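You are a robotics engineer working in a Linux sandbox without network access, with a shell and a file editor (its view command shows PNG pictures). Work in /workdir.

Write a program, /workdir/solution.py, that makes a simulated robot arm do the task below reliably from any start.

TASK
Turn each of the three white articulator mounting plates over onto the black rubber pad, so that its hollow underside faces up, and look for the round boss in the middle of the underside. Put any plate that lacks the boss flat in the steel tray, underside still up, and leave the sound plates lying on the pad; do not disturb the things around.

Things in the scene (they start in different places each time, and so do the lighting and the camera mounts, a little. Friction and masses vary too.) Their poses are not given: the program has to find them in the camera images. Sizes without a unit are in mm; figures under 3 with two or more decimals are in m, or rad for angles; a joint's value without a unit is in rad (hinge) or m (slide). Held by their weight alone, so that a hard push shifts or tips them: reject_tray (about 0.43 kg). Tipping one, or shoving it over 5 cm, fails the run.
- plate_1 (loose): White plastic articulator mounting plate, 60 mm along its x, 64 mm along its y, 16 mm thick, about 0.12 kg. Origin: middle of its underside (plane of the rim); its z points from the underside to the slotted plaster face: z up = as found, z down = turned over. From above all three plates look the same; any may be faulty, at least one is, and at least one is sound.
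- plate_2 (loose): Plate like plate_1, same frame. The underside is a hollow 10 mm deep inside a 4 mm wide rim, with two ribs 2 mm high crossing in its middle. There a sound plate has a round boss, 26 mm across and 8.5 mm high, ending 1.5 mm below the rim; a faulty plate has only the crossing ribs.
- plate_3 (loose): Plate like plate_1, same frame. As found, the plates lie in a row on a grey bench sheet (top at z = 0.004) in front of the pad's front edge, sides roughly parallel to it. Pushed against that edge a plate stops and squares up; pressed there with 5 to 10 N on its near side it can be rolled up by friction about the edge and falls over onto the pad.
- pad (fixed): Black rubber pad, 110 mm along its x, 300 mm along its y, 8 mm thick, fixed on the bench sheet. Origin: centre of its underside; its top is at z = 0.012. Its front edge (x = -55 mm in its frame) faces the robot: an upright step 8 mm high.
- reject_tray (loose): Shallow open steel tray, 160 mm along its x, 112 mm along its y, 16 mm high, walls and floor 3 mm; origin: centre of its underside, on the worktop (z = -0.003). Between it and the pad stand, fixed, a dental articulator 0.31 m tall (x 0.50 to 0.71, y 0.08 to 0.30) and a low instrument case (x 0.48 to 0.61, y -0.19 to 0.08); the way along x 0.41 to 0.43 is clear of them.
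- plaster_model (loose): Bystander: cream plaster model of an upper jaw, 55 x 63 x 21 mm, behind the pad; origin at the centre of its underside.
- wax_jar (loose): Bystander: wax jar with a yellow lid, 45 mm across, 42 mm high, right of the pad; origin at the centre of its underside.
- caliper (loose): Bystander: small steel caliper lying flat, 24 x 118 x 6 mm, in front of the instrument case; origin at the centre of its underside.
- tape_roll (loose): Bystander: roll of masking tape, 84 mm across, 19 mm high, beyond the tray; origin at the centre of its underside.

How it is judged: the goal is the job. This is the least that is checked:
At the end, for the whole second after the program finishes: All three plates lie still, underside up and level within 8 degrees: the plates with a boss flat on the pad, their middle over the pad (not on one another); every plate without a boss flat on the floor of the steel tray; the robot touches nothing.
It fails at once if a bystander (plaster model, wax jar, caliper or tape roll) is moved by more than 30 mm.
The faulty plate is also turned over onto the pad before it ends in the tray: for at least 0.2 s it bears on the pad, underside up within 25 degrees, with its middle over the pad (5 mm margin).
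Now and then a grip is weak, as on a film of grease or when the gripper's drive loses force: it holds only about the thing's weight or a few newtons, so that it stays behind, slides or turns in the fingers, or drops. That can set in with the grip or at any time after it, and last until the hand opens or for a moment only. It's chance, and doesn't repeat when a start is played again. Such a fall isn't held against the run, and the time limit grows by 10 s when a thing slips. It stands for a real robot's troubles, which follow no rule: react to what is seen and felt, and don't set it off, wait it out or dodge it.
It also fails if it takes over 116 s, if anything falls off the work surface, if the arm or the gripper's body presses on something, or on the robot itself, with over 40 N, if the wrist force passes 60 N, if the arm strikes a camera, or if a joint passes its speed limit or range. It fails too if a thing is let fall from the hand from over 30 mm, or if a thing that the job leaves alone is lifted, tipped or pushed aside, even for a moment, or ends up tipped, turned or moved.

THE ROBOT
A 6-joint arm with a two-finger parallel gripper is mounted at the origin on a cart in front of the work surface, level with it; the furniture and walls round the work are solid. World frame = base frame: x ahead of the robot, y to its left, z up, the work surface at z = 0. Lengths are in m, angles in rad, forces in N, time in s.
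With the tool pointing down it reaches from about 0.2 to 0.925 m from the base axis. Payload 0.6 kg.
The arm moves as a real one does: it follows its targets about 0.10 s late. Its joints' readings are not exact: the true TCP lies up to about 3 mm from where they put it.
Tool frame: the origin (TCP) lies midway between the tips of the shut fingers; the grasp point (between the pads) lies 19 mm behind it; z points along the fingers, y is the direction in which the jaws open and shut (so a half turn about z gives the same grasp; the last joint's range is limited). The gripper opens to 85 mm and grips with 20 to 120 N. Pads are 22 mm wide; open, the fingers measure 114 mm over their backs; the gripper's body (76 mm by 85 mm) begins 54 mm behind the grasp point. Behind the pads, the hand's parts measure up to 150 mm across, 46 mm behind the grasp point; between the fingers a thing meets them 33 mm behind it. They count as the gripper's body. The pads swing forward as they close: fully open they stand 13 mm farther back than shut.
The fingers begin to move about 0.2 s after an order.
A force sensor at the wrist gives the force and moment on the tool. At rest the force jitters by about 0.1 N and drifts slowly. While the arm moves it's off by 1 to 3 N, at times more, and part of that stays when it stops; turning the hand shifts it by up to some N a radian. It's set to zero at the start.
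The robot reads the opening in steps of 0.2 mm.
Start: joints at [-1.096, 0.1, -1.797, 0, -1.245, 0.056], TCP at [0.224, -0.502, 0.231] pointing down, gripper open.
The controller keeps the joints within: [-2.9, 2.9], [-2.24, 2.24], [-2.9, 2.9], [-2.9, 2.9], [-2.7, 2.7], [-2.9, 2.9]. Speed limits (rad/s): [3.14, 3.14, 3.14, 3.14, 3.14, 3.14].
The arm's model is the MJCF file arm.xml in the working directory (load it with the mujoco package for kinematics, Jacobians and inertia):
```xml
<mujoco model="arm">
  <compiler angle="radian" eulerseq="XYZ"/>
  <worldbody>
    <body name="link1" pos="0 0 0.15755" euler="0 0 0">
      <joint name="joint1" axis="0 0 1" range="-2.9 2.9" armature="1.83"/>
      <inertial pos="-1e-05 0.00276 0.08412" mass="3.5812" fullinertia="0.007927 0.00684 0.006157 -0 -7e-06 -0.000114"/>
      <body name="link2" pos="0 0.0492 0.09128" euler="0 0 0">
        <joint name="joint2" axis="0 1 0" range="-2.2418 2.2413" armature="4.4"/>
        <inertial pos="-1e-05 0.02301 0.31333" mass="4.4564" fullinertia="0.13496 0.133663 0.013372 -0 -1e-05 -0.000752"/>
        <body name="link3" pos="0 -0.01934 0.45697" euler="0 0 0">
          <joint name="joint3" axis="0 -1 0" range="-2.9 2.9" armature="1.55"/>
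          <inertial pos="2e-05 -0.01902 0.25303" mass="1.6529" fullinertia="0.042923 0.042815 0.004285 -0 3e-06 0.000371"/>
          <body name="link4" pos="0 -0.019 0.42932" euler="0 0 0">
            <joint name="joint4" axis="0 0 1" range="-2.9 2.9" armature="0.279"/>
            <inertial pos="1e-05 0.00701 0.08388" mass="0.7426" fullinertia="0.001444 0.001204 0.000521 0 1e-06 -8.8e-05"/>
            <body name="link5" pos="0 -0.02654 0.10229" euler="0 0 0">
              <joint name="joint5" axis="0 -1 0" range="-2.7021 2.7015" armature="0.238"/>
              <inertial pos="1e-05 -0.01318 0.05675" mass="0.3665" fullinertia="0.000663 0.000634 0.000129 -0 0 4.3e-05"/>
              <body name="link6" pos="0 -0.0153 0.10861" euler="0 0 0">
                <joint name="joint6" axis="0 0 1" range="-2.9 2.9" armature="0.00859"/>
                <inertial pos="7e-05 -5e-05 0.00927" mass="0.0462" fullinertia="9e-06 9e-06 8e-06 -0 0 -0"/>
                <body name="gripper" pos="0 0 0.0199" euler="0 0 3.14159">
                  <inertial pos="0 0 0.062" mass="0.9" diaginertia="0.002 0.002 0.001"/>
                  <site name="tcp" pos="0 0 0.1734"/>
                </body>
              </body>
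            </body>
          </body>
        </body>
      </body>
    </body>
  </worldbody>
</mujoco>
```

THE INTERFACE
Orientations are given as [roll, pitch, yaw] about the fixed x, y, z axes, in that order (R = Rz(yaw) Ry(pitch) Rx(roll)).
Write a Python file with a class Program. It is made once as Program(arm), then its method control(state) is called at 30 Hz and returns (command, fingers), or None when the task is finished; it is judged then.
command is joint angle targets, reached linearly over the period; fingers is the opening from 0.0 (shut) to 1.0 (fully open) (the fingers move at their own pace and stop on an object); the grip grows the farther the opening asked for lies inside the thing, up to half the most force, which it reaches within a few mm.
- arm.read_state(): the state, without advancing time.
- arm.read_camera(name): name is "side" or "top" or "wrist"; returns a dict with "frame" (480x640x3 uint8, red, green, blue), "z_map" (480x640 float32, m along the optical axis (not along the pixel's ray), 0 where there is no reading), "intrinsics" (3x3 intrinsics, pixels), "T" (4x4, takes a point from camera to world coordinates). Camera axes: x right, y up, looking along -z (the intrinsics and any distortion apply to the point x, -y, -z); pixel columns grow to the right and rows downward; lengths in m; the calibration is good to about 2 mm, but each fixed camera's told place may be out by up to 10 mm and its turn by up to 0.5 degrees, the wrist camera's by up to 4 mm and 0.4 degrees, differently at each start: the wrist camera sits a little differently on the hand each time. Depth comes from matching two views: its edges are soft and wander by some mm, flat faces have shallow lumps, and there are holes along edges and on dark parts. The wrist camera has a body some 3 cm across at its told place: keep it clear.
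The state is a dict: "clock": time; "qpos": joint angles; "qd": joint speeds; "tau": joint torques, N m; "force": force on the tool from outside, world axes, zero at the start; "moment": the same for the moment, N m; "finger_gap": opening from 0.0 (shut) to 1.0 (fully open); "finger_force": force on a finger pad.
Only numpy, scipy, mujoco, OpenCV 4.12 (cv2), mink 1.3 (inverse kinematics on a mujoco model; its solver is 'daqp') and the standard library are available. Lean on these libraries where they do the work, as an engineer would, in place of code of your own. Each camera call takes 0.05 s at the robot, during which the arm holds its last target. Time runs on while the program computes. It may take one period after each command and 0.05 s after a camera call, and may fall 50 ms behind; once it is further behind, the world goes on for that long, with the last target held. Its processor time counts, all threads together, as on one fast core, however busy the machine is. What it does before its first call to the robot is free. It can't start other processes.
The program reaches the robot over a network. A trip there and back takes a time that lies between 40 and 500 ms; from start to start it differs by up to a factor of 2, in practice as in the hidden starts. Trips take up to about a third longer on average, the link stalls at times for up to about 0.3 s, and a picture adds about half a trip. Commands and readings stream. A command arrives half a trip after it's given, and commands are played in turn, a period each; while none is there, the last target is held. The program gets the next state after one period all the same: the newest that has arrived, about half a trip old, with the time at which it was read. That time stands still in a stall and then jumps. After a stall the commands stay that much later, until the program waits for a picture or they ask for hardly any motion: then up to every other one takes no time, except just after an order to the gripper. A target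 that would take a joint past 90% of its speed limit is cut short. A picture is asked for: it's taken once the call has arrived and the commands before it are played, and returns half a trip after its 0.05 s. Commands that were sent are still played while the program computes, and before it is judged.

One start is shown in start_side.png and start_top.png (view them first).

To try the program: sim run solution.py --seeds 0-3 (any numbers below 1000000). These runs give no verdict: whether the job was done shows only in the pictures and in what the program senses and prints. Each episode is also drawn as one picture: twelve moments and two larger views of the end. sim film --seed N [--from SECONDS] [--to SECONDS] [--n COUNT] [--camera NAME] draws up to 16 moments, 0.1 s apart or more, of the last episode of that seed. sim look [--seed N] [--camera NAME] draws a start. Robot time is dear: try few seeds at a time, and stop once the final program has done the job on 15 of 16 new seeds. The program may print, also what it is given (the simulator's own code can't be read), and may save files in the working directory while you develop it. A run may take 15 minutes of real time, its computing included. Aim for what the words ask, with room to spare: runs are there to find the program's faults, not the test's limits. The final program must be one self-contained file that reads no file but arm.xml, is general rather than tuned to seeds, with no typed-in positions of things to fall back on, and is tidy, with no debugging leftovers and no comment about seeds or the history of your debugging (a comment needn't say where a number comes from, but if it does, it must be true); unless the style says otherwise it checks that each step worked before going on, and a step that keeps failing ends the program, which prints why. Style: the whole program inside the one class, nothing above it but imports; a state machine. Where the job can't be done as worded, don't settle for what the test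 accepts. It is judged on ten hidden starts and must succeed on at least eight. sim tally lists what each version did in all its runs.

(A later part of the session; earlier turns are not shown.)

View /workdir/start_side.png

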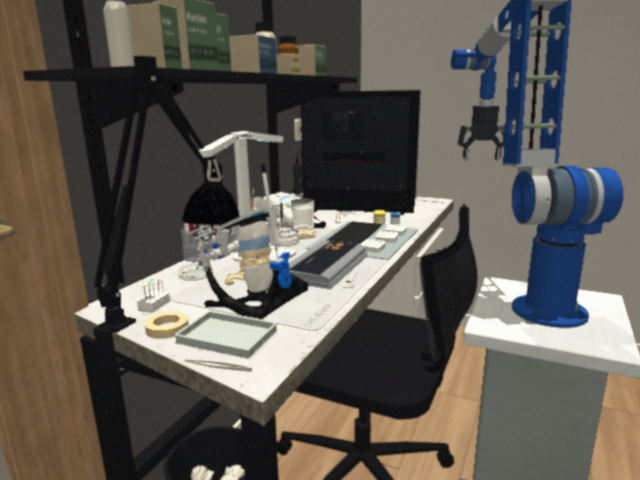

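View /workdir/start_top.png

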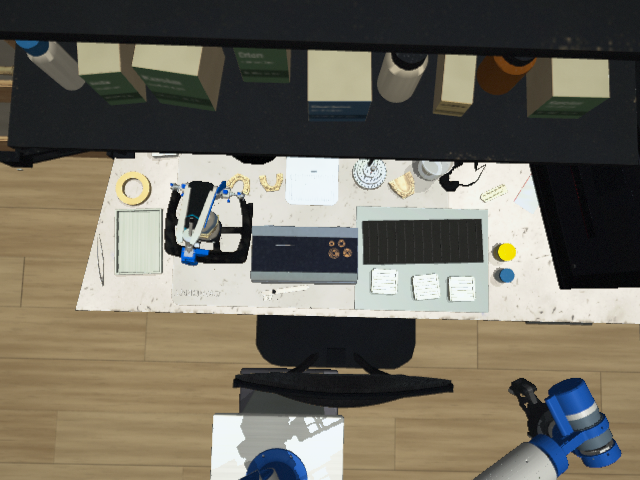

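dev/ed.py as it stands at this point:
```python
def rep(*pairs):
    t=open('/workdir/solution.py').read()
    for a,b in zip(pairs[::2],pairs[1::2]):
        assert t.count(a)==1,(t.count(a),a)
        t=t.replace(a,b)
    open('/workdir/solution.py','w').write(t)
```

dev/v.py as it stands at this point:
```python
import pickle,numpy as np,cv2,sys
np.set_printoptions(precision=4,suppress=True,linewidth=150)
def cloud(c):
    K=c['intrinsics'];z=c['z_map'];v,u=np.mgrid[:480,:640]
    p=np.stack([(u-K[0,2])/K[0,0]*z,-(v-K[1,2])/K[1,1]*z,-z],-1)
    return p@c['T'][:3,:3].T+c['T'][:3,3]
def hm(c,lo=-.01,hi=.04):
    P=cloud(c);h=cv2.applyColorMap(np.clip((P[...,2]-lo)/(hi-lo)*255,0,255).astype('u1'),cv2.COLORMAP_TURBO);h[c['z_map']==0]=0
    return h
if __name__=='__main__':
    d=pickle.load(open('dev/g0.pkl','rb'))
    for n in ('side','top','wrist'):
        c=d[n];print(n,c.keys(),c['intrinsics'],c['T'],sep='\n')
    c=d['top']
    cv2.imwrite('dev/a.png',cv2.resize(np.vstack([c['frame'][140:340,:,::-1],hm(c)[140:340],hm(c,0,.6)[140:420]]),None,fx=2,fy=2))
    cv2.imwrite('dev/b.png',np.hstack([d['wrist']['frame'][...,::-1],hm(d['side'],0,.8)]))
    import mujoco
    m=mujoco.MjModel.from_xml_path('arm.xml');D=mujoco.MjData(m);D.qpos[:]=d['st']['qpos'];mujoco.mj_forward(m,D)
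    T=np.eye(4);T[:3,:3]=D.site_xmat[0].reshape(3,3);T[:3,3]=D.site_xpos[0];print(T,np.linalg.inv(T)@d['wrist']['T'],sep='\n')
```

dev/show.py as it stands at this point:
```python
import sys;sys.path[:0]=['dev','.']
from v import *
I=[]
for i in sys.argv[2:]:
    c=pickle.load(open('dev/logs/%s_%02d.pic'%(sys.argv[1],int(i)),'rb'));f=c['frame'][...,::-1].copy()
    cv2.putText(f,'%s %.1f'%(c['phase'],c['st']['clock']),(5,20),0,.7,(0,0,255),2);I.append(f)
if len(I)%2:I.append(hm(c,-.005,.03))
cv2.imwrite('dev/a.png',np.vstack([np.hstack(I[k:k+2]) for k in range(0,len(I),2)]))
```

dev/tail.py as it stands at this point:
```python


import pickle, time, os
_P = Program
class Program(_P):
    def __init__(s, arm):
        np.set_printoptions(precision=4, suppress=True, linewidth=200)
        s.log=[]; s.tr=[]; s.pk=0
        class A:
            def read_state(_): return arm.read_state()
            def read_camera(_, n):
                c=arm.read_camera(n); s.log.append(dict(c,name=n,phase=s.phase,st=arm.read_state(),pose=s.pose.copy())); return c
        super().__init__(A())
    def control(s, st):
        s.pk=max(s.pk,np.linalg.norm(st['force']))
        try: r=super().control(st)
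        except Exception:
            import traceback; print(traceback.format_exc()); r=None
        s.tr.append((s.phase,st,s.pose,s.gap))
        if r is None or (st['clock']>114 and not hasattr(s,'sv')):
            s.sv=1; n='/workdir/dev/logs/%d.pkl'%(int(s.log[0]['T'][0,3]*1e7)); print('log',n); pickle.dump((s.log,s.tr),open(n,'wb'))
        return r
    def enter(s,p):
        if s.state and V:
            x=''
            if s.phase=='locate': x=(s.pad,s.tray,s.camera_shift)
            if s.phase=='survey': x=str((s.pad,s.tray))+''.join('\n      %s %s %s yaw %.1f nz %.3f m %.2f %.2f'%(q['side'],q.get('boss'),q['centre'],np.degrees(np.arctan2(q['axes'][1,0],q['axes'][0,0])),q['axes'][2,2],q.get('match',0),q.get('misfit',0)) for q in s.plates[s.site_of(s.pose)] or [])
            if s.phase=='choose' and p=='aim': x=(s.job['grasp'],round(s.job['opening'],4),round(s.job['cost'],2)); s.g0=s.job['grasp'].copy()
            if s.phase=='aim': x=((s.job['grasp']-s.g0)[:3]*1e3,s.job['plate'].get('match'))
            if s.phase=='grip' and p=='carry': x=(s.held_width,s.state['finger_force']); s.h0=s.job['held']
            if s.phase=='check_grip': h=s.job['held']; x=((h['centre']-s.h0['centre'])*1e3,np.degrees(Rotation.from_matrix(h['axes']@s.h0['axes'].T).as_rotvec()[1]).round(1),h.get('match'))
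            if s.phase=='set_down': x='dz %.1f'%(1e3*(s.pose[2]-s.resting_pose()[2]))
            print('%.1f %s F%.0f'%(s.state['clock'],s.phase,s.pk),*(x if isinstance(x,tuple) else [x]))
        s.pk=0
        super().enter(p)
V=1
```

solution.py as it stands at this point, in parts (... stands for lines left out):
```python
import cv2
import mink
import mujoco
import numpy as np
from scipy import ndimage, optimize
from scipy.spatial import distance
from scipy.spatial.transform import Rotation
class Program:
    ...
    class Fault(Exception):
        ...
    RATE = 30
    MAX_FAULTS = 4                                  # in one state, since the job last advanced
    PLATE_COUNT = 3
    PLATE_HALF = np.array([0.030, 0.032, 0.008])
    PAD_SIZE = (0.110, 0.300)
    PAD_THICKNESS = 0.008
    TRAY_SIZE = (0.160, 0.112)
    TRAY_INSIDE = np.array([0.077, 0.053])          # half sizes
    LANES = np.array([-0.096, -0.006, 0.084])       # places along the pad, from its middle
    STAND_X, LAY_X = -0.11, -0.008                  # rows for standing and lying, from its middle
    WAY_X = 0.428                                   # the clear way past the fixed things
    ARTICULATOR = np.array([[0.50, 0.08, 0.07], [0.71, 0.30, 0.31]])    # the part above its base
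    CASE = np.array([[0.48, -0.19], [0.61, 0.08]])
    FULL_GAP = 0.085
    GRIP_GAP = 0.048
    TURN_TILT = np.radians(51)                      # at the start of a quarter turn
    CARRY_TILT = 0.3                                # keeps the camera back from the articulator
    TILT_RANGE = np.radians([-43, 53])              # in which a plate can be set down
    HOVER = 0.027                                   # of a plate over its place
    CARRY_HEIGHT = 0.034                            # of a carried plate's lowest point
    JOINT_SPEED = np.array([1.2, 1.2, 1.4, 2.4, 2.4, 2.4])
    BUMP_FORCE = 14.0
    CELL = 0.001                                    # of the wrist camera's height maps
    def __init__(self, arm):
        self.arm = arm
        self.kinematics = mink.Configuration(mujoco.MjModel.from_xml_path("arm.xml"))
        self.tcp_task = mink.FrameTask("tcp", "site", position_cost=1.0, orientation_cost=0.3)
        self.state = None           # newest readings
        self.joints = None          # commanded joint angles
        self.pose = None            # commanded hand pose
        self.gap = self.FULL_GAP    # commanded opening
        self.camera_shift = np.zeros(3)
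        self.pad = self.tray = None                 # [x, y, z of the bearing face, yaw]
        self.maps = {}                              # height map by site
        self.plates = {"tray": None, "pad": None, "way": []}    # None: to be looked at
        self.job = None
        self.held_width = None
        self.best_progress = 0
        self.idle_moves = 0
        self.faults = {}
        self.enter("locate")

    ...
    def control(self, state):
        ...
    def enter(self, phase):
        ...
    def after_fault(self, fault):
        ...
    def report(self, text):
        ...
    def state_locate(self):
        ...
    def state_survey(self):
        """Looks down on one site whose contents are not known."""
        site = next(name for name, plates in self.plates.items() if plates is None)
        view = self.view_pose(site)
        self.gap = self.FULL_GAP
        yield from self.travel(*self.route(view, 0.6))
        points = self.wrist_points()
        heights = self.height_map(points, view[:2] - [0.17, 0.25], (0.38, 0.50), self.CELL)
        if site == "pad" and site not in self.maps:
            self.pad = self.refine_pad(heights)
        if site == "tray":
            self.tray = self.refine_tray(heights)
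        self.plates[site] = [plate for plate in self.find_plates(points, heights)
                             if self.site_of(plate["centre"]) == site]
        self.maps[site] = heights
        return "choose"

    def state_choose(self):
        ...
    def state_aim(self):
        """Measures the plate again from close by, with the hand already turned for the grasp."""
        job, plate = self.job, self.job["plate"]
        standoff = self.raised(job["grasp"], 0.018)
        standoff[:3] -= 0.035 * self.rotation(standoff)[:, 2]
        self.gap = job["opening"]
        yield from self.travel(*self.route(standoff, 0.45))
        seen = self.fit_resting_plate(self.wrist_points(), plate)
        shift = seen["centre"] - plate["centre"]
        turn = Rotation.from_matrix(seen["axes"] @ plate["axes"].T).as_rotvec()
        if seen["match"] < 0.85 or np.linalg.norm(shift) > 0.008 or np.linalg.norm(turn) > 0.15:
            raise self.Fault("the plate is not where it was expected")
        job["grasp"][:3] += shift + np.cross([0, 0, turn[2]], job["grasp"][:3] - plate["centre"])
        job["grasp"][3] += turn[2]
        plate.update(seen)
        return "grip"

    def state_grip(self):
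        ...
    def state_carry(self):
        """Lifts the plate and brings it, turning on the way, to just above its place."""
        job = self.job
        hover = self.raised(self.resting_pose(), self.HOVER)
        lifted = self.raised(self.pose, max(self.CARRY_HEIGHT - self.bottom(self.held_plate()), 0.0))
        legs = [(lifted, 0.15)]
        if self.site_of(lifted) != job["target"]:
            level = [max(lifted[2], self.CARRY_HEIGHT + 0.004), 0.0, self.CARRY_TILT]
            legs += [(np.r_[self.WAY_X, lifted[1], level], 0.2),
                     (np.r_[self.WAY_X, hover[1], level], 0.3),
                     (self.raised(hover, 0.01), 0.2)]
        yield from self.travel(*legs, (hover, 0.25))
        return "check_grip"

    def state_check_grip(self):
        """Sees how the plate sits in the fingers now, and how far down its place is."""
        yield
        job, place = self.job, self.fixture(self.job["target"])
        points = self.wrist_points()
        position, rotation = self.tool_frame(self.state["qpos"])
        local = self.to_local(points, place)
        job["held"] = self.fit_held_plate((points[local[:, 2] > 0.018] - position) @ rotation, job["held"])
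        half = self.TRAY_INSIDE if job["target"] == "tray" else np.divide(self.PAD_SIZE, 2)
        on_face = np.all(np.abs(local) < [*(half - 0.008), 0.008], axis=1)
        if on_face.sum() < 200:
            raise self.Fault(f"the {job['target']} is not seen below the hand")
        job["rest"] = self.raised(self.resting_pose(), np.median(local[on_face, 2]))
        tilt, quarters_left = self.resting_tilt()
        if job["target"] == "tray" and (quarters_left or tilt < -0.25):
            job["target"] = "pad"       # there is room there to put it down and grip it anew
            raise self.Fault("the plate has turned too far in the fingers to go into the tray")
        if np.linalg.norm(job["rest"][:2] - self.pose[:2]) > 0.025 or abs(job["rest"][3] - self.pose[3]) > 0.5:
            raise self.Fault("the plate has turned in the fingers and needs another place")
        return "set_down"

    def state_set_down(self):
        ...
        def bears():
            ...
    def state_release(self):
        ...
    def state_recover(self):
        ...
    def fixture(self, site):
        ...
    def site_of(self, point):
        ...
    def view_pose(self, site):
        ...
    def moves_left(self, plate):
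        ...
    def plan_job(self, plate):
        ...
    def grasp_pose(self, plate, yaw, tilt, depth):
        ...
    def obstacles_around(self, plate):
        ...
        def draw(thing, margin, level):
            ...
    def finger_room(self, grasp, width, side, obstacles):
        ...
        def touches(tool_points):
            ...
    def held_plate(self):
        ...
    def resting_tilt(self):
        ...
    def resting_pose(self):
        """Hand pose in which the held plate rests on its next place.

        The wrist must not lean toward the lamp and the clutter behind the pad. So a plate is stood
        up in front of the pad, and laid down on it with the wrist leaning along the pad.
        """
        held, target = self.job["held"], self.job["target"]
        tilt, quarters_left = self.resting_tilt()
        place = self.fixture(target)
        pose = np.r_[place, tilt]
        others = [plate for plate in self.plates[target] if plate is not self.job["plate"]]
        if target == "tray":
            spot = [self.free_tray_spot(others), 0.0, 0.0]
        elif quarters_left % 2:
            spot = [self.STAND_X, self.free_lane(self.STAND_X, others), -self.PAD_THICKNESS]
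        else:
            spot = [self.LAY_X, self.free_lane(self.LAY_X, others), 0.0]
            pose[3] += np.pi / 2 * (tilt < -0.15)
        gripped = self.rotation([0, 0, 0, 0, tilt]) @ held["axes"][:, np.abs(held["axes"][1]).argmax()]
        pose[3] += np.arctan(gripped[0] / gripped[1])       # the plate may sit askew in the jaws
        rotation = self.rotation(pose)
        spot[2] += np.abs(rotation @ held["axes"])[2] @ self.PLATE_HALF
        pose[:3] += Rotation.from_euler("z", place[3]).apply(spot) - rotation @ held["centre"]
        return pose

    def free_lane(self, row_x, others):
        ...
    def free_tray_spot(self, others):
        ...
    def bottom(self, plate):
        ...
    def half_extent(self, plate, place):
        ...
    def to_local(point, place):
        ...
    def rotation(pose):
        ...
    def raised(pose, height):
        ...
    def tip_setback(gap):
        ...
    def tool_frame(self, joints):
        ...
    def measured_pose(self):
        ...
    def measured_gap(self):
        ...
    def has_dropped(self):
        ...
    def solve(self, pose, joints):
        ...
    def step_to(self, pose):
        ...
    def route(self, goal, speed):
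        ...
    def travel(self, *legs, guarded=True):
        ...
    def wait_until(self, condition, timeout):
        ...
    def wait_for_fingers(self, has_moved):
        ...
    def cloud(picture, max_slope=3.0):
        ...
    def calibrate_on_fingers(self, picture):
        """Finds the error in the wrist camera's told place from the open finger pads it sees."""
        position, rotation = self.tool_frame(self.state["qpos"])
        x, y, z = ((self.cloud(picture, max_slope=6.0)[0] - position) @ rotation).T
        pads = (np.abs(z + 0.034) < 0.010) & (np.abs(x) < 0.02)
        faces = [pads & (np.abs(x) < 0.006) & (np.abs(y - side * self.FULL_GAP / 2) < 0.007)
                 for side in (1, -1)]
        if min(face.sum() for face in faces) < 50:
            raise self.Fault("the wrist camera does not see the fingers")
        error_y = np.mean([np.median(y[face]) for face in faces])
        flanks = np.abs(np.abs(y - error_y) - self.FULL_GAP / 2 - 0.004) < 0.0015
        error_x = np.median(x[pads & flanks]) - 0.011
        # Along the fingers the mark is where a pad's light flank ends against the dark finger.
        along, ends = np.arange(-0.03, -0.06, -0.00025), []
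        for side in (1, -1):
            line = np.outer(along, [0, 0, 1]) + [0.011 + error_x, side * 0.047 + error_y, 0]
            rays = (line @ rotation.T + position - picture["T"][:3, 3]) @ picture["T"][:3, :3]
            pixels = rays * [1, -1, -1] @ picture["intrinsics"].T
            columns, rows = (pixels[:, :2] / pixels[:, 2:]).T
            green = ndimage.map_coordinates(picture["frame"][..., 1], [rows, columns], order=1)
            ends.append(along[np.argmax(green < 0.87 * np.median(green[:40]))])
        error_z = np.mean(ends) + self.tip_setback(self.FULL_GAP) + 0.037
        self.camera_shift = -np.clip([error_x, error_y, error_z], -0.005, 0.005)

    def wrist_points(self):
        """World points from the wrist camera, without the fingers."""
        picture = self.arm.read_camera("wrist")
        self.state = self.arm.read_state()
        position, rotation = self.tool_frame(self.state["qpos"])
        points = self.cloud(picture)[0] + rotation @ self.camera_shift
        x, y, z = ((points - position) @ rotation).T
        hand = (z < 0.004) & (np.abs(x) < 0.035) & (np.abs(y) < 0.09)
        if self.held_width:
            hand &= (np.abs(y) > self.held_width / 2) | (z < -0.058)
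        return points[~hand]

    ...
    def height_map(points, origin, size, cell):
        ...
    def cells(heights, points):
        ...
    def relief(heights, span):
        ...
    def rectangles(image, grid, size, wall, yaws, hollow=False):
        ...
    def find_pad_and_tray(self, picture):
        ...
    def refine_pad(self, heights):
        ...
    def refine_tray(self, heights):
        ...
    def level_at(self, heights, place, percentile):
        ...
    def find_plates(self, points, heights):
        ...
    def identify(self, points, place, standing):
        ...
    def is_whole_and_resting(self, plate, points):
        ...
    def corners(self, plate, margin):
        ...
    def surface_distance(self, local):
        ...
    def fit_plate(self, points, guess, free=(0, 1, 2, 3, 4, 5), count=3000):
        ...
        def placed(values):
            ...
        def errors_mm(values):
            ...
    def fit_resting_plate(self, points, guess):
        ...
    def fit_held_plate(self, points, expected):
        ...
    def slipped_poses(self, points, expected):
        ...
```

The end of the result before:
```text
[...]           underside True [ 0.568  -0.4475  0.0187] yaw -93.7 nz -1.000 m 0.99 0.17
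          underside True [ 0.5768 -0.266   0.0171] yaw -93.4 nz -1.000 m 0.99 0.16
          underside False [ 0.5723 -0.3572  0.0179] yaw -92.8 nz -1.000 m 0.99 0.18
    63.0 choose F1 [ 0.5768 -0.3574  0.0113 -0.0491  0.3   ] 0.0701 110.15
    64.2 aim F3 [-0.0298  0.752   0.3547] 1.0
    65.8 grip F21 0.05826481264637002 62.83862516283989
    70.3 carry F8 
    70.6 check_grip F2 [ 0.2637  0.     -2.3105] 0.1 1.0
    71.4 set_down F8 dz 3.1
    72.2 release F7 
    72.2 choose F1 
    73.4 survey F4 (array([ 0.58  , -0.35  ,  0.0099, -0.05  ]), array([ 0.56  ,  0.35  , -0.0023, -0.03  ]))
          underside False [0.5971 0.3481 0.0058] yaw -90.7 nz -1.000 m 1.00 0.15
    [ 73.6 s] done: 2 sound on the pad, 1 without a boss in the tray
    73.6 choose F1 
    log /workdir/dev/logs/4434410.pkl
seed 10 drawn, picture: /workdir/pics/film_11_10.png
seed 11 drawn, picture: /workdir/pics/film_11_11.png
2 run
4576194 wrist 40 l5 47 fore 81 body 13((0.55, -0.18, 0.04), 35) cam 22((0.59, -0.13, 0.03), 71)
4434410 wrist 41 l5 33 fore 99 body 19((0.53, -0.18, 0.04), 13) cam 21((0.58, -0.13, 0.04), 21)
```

```bash
cd /workdir; PYTHONPATH=dev python - <<'E'
from ed import rep
t=open('solution.py').read()
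def sec(a,b): return t[t.index(a):t.index(b)]
rep(sec('        points = self.wrist_points()\n        position','        tilt, quarters_left = self.resting_tilt()\n        if job'),'''        points, tool_points = self.wrist_points()
        job["held"] = self.fit_held_plate(tool_points[points[:, 2] > place[2] + 0.018], job["held"])
        job["rest"] = self.raised(self.resting_pose(), self.level_error(points, job["target"]))
''',
'''        points = self.wrist_points()
        heights''','''        points, _ = self.wrist_points()
        heights''','self.wrist_points(), plate','self.wrist_points()[0], plate',
sec('        self.camera_shift = -np.clip','        hand = (z <'),'''        told = np.c_[rotation.T, -rotation.T @ position] @ picture["T"]
        told[:, 3] -= np.clip([error_x, error_y, error_z], -0.005, 0.005)
        self.camera_mount = told
        self.tool_in_told_camera = np.linalg.inv(picture["T"]) @ np.r_[np.c_[rotation, position], [[0, 0, 0, 1]]]

    def wrist_points(self):
        """What the wrist camera sees apart from the fingers, in the world and in the tool frame."""
        picture = self.arm.read_camera("wrist")
        self.state = self.arm.read_state()
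        points = self.cloud(dict(picture, T=self.camera_mount))[0]
        x, y, z = points.T
''','''        return points[~hand]
''','''        points = points[~hand]
        tool = picture["T"] @ self.tool_in_told_camera      # at the very moment of the picture
        return points @ tool[:3, :3].T + tool[:3, 3], points

    def level_error(self, points, site):
        """How much higher than surveyed the bare face of the pad or the tray appears from here."""
        half = self.TRAY_INSIDE if site == "tray" else np.divide(self.PAD_SIZE, 2)
        place = self.fixture(site)
        points = points[np.all(np.abs(self.to_local(points, place)) < [*(half - 0.008), 0.005], axis=1)]
        for plate in self.plates[site]:
            points = points[np.linalg.norm(points - plate["centre"], axis=1) > 0.048]
        return np.median(points[:, 2]) - place[2] if len(points) > 200 else 0.0
''','''        self.camera_shift = np.zeros(3)
''','''        self.camera_mount = self.tool_in_told_camera = None
''',
'''        lifted = self.raised(self.pose, max(self.CARRY_HEIGHT - self.bottom(self.held_plate()), 0.0))
''','''        plate, turning = self.held_plate(), abs(hover[4] - self.pose[4]) > 0.5
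        lowest = plate["centre"][2] - self.PLATE_HALF[0] if turning else self.bottom(plate)
        lifted = self.raised(self.pose, max(self.CARRY_HEIGHT - lowest, 0.0))
''')
t=open('dev/tail.py').read().replace('s.camera_shift','s.camera_mount[:,3]');open('dev/tail.py','w').write(t)
E
cat > dev/go.sh <<'E'
cd /workdir; cat solution.py dev/tail.py > dev/t.py; sim run dev/t.py --seeds $1 > dev/out_$1
python - $1 <<'P'
import re,sys,cv2,numpy as np
t=open('dev/out_'+sys.argv[1]).read()
for b in re.split(r'\n(?=seed \d+:)',t):
    for l in b.split('\n'):
        if re.search(r'^seed \d+:|peaks| s\] |log /|Error|File|locate',l):print(l)
    print('    dz',*re.findall(r'dz (\S+)',b),'| turn',*re.findall(r'check_grip .*\] (\S+)',b),'| cost',*re.findall(r'choose .*\] \S+ (\S+)',b))
I=[cv2.resize(cv2.imread(f)[675:],None,fx=.7,fy=.7,interpolation=3) for f in re.findall(r'picture: (\S+)',t)]
if len(I)%2:I.append(I[0]*0)
cv2.imwrite('dev/end.png',np.vstack([np.hstack(I[k:k+2]) for k in range(0,len(I),2)]))
P
python dev/clear.py $(grep -o '[0-9]*.pkl' dev/out_$1 | cut -d. -f1)
E
bash dev/go.sh 1-4
```

View /workdir/dev/end.png

```text
seed 1: ran (73.74 s, 1.57 s of it while the program computed)
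  peaks (forces smoothed over 0.04 s; joint_speed as a share of its limit): {'wrist_N': 15.3, 'joint_speed': 0.76}
    0.0 locate F0 [ 0.58  -0.332  0.    -0.05 ] [ 0.496  0.376  0.    -0.05 ] [ 0.08   -0.0009 -0.1396]
    [ 72.1 s] done: 2 sound on the pad, 1 without a boss in the tray
    log /workdir/dev/logs/4660182.pkl
    dz 0.6 0.2 0.2 0.4 0.5 0.7 0.5 | turn -0.1 0.3 -0.0 0.1 -0.1 0.4 -0.1 | cost 0.0 -300.0 0.0 -300.0 0.0 -300.0 110.23
seed 2: ran (74.3 s, 1.42 s of it while the program computed)
  peaks (forces smoothed over 0.04 s; joint_speed as a share of its limit): {'wrist_N': 13.34, 'joint_speed': 0.76}
    0.0 locate F0 [ 0.588 -0.336  0.    -0.05 ] [ 0.508  0.356  0.    -0.05 ] [ 0.0811 -0.004  -0.1403]
    [ 72.7 s] done: 2 sound on the pad, 1 without a boss in the tray
    log /workdir/dev/logs/4557967.pkl
    dz -1.0 -0.8 -1.2 -1.0 -1.2 -1.1 -0.8 | turn -0.1 0.3 0.1 0.0 -0.0 0.0 -0.1 | cost 0.0 -300.0 0.0 -300.0 4.0 -300.0 110.2
seed 3: ran (66.65 s, 1.62 s of it while the program computed)
  peaks (forces smoothed over 0.04 s; joint_speed as a share of its limit): {'wrist_N': 43.63, 'joint_speed': 0.76}
    0.0 locate F0 [ 0.588 -0.348  0.    -0.   ] [ 0.496  0.34   0.    -0.   ] [ 0.0784 -0.0038 -0.1388]
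    [ 65.2 s] done: 2 sound on the pad, 1 without a boss in the tray
    log /workdir/dev/logs/4705816.pkl
    dz 1.2 1.2 1.3 5.1 1.4 1.6 1.1 | turn -0.1 0.6 0.0 0.3 0.1 0.2 0.6 | cost 0.0 -300.0 0.0 -300.0 0.0 -300.0 110.13
seed 4: ran (75.21 s, 1.96 s of it while the program computed)
  peaks (forces smoothed over 0.04 s; joint_speed as a share of its limit): {'wrist_N': 11.65, 'joint_speed': 0.76}
    0.0 locate F0 [ 0.592 -0.34   0.     0.05 ] [0.528 0.364 0.    0.05 ] [ 0.0777 -0.0037 -0.1434]
    [ 59.4 s] 'carry' failed: the plate slipped out of the fingers
    [ 73.7 s] done: 2 sound on the pad, 1 without a boss in the tray
    log /workdir/dev/logs/4690286.pkl
    dz 0.8 1.1 0.8 -0.2 0.7 1.1 0.7 | turn 0.0 0.2 0.0 178.9 0.1 -0.0 0.0 | cost 0.0 -300.0 0.0 -300.0 0.0 -300.0 110.14 110.16
4660182 wrist 52 l5 45 fore 99 body 20((0.53, -0.18, 0.04), 15) cam 23((0.58, -0.13, 0.04), 23)
4557967 wrist 44 l5 38 fore 99 body 19((0.58, -0.18, 0.03), 59) cam 24((0.58, -0.13, 0.04), 59)
4705816 wrist 48 l5 44 fore 99 body 17((0.58, -0.18, 0.03), 20) cam 23((0.57, -0.13, 0.04), 20)
4690286 wrist 42 l5 44 fore 99 body 20((0.58, -0.18, 0.03), 54) cam 24((0.57, -0.13, 0.04), 54)
```

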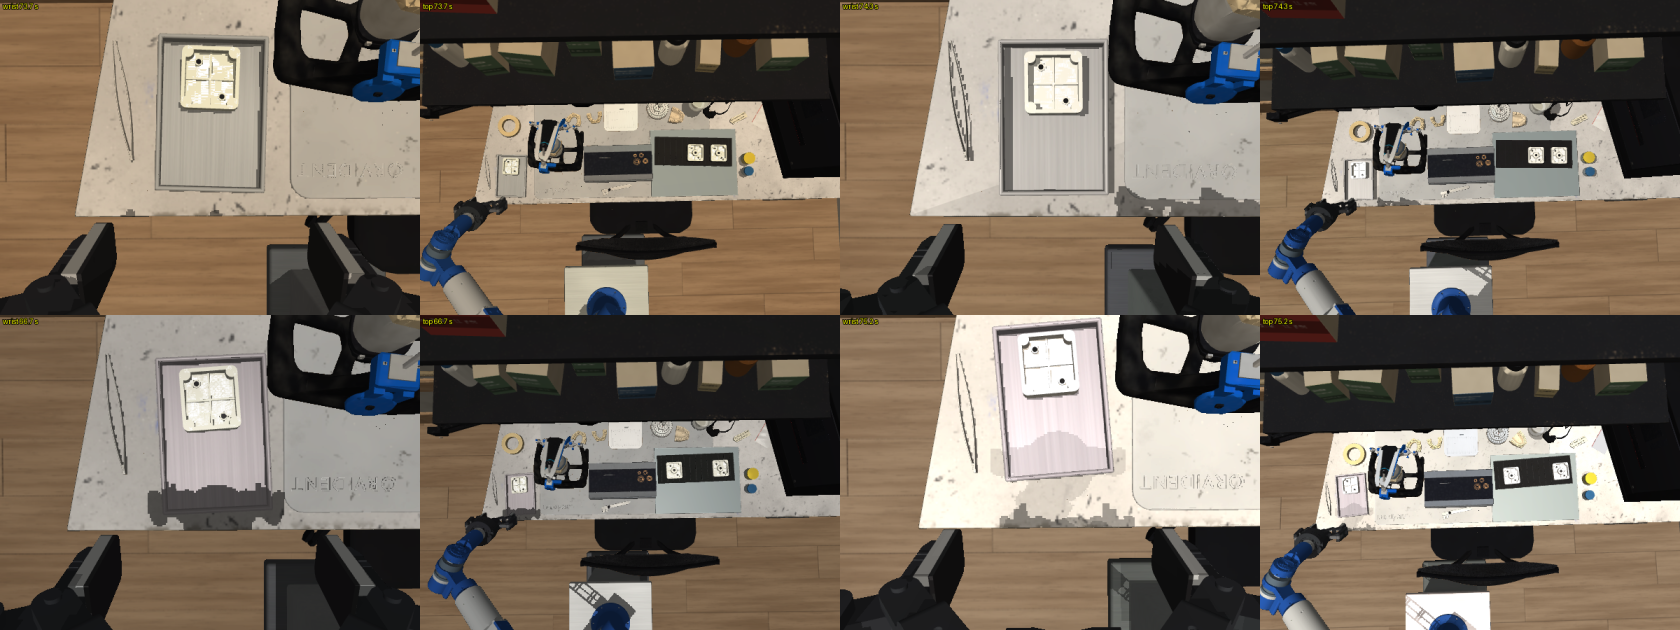

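```bash
cd /workdir; awk '/^seed 3:/,/^seed 3 drawn/' dev/out_1-4 | grep -E '^ +(2[89]|3[0-9])\.'; python - <<'E'
import sys,glob;sys.path[:0]=['dev','.']
from v import *
from solution import Program
s=Program(None)
tr=pickle.load(open('dev/logs/4705816.pkl','rb'));k=np.argmax([np.linalg.norm(t[1]['force'])*(t[0]!='grip') for t in tr])
for ph,st,p,g in tr[k-25:k+15]:
    s.state=st;print('%.2f'%st['clock'],ph,st['force'].round(1),st['moment'].round(1),p,s.measured_pose()[:3],'%.1f'%(st['finger_gap']*85))
E
python dev/show.py 4690286 11 12; cp dev/a.png dev/b.png; python dev/show.py 4705816 7 11 12 13; python -c "
import cv2,numpy as np;cv2.imwrite('dev/a.png',np.vstack([cv2.imread('dev/a.png'),cv2.imread('dev/b.png')]))"
```

View /workdir/dev/a.png

```text
    28.2 set_down F3 dz 1.3
    29.0 release F8 
    29.1 choose F2 [ 0.482  -0.347   0.0213  0.03    0.8901] 0.0839 -300.0
    30.7 aim F2 [ 3.4947  0.13   -0.3516] 0.998
    32.0 grip F6 0.06203905152224824 66.15746788680553
    33.5 carry F5 
    33.9 check_grip F2 [0.3417 0.     0.4681] 0.3 1.0
    36.2 set_down F44 dz 5.1
    37.0 release F44 
    37.0 choose F2 
    38.6 survey F5 (array([ 0.59  , -0.342 ,  0.0085,  0.03  ]), array([ 0.498 ,  0.35  , -0.0037,  0.06  ]))
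    38.8 choose F1 [ 0.4991 -0.4429  0.009  -0.1273  0.8901] 0.074 0.0
    28.8 set_down F5 dz 0.8
    29.6 release F9 
    29.7 choose F5 [ 0.4983 -0.4468  0.0216  0.065   0.8901] 0.0844 -300.0
    31.3 aim F5 [ 3.1975  0.4526 -0.3274] 0.9993333333333333
    32.7 grip F7 0.06180316159250585 65.92205353081226
    34.1 carry F8 
    34.6 check_grip F6 [-18.7609   0.      13.1738] 178.9 0.9125
    36.5 set_down F6 dz -0.2
    37.3 release F13 
    37.3 choose F6 
    39.0 survey F8 (array([ 0.6   , -0.344 ,  0.0093,  0.065 ]), array([ 0.534 ,  0.36  , -0.0029,  0.09  ]))
    39.3 choose F3 [ 0.4884 -0.2492  0.0096  0.1742  0.8901] 0.074 0.0
35.09 set_down [-13.2   9.8  25.3] [-0.7  1.7 -1.2] [ 0.5825 -0.3589  0.0147  1.5996 -0.6764] [ 0.5829 -0.3601  0.0217] 61.1
35.13 set_down [-13.4  10.2  26.1] [-0.8  1.8 -1.2] [ 0.5825 -0.3589  0.0146  1.5996 -0.6764] [ 0.5829 -0.3601  0.0217] 61.1
35.17 set_down [-13.9  10.6  26.7] [-0.8  1.8 -1.3] [ 0.5825 -0.3589  0.0144  1.5996 -0.6764] [ 0.5829 -0.3601  0.0217] 61.1
35.18 set_down [-13.9  10.9  27.2] [-0.8  1.9 -1.3] [ 0.5825 -0.3589  0.0142  1.5996 -0.6764] [ 0.5829 -0.3601  0.0217] 61.1
35.22 set_down [-13.    9.   26.5] [-1.   1.7 -1.2] [ 0.5825 -0.3589  0.0141  1.5996 -0.6764] [ 0.5829 -0.3601  0.0217] 61.1
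35.27 set_down [-13.   9.  27.] [-1.1  1.7 -1.2] [ 0.5825 -0.3589  0.0139  1.5996 -0.6764] [ 0.5831 -0.3603  0.0217] 61.1
35.28 set_down [-13.4   9.2  27.6] [-1.1  1.7 -1.3] [ 0.5825 -0.3589  0.0137  1.5996 -0.6764] [ 0.5831 -0.3603  0.0217] 61.1
35.32 set_down [-13.6   9.4  28.4] [-1.1  1.8 -1.3] [ 0.5825 -0.3589  0.0136  1.5996 -0.6764] [ 0.5832 -0.3603  0.0217] 61.1
35.36 set_down [-14.1   9.6  29.4] [-1.2  1.9 -1.3] [ 0.5825 -0.3589  0.0134  1.5996 -0.6764] [ 0.5833 -0.3604  0.0217] 61.1
35.40 set_down [-14.3  10.   30.1] [-1.2  1.9 -1.4] [ 0.5825 -0.3589  0.0132  1.5996 -0.6764] [ 0.5833 -0.3604  0.0217] 61.1
35.43 set_down [-14.7  10.3  30.7] [-1.3  1.9 -1.4] [ 0.5825 -0.3589  0.0131  1.5996 -0.6764] [ 0.5833 -0.3605  0.0217] 61.1
35.47 set_down [-14.5  10.6  31.5] [-1.3  2.  -1.4] [ 0.5825 -0.3589  0.0129  1.5996 -0.6764] [ 0.5834 -0.3605  0.0217] 61.1
35.50 set_down [-15.1  10.6  32. ] [-1.3  2.  -1.4] [ 0.5825 -0.3589  0.0127  1.5996 -0.6764] [ 0.5834 -0.3606  0.0217] 61.1
35.53 set_down [-15.4  11.3  32.7] [-1.4  2.  -1.4] [ 0.5825 -0.3589  0.0126  1.5996 -0.6764] [ 0.5835 -0.3606  0.0217] 61.1
35.56 set_down [-15.2  11.2  33.2] [-1.4  2.1 -1.4] [ 0.5825 -0.3589  0.0124  1.5996 -0.6764] [ 0.5835 -0.3607  0.0217] 61.1
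35.59 set_down [-15.2  11.4  33.6] [-1.4  2.1 -1.5] [ 0.5825 -0.3589  0.0122  1.5996 -0.6764] [ 0.5836 -0.3607  0.0217] 61.1
35.62 set_down [-15.5  11.7  33.9] [-1.4  2.1 -1.5] [ 0.5825 -0.3589  0.0122  1.5996 -0.6764] [ 0.5836 -0.3607  0.0217] 61.1
35.65 set_down [-15.8  11.7  34.7] [-1.5  2.2 -1.5] [ 0.5825 -0.3589  0.0122  1.5996 -0.6764] [ 0.5837 -0.3608  0.0217] 61.1
35.69 set_down [-15.7  12.3  35.7] [-1.5  2.2 -1.5] [ 0.5825 -0.3589  0.0122  1.5996 -0.6764] [ 0.5837 -0.3608  0.0217] 61.1
35.73 set_down [-15.7  12.4  36.4] [-1.5  2.2 -1.6] [ 0.5825 -0.3589  0.0122  1.5996 -0.6764] [ 0.5838 -0.3609  0.0217] 61.1
35.76 set_down [-16.2  12.5  36.8] [-1.6  2.3 -1.6] [ 0.5825 -0.3589  0.0122  1.5996 -0.6764] [ 0.5838 -0.3609  0.0217] 61.1
35.80 set_down [-16.4  12.8  37.4] [-1.6  2.3 -1.6] [ 0.5825 -0.3589  0.0122  1.5996 -0.6764] [ 0.5839 -0.361   0.0216] 61.1
35.83 set_down [-16.3  12.9  38.2] [-1.7  2.3 -1.6] [ 0.5825 -0.3589  0.0122  1.5996 -0.6764] [ 0.5839 -0.361   0.0217] 61.1
35.86 set_down [-16.6  12.9  38. ] [-1.7  2.3 -1.6] [ 0.5825 -0.3589  0.0122  1.5996 -0.6764] [ 0.5839 -0.3611  0.0217] 61.1
35.89 set_down [-16.7  13.   38.5] [-1.7  2.4 -1.6] [ 0.5825 -0.3589  0.0122  1.5996 -0.6764] [ 0.584  -0.3611  0.0216] 61.1
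35.92 set_down [-16.8  13.1  38.5] [-1.7  2.4 -1.6] [ 0.5825 -0.3589  0.0122  1.5996 -0.6764] [ 0.584  -0.3611  0.0216] 61.1
35.96 set_down [-17.   13.   38.4] [-1.7  2.4 -1.7] [ 0.5825 -0.3589  0.0122  1.5996 -0.6764] [ 0.584  -0.3611  0.0217] 61.1
35.99 set_down [-16.9  12.8  38.3] [-1.7  2.4 -1.6] [ 0.5825 -0.3589  0.0122  1.5996 -0.6764] [ 0.584  -0.3611  0.0216] 61.1
36.02 set_down [-17.   12.9  38.3] [-1.7  2.4 -1.6] [ 0.5825 -0.3589  0.0122  1.5996 -0.6764] [ 0.584  -0.3611  0.0217] 61.1
36.05 set_down [-16.7  12.9  38. ] [-1.7  2.4 -1.6] [ 0.5825 -0.3589  0.0122  1.5996 -0.6764] [ 0.584  -0.3611  0.0216] 61.1
36.10 set_down [-16.9  12.9  38.1] [-1.7  2.4 -1.6] [ 0.5825 -0.3589  0.0122  1.5996 -0.6764] [ 0.584  -0.3611  0.0217] 61.1
36.13 set_down [-16.7  12.8  38.2] [-1.7  2.4 -1.6] [ 0.5825 -0.3589  0.0122  1.5996 -0.6764] [ 0.584  -0.3611  0.0216] 61.1
36.17 set_down [-17.   13.1  38.2] [-1.7  2.4 -1.7] [ 0.5825 -0.3589  0.0122  1.5996 -0.6764] [ 0.584  -0.3611  0.0216] 61.1
36.20 set_down [-16.7  13.2  38.1] [-1.7  2.4 -1.6] [ 0.5825 -0.3589  0.0122  1.5996 -0.6764] [ 0.584  -0.3611  0.0216] 61.1
36.23 release [-16.8  12.9  38.3] [-1.7  2.4 -1.6] [ 0.5825 -0.3589  0.0202  1.5996 -0.6764] [ 0.584  -0.3611  0.0216] 61.1
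36.27 release [-16.6  13.   38.2] [-1.7  2.4 -1.6] [ 0.5825 -0.3589  0.0202  1.5996 -0.6764] [ 0.584  -0.3611  0.0216] 61.1
36.28 release [-17.   12.9  38.3] [-1.7  2.4 -1.6] [ 0.5825 -0.3589  0.0202  1.5996 -0.6764] [ 0.584  -0.3611  0.0217] 61.1
36.32 release [-16.8  13.   38.1] [-1.7  2.4 -1.6] [ 0.5825 -0.3589  0.0202  1.5996 -0.6764] [ 0.584  -0.3611  0.0217] 61.1
36.36 release [-17.   13.   38.2] [-1.7  2.4 -1.7] [ 0.5825 -0.3589  0.0202  1.5996 -0.6764] [ 0.584  -0.3611  0.0216] 61.1
36.40 release [-16.9  12.8  38.2] [-1.7  2.4 -1.7] [ 0.5825 -0.3589  0.0202  1.5996 -0.6764] [ 0.584  -0.3611  0.0217] 61.1
```

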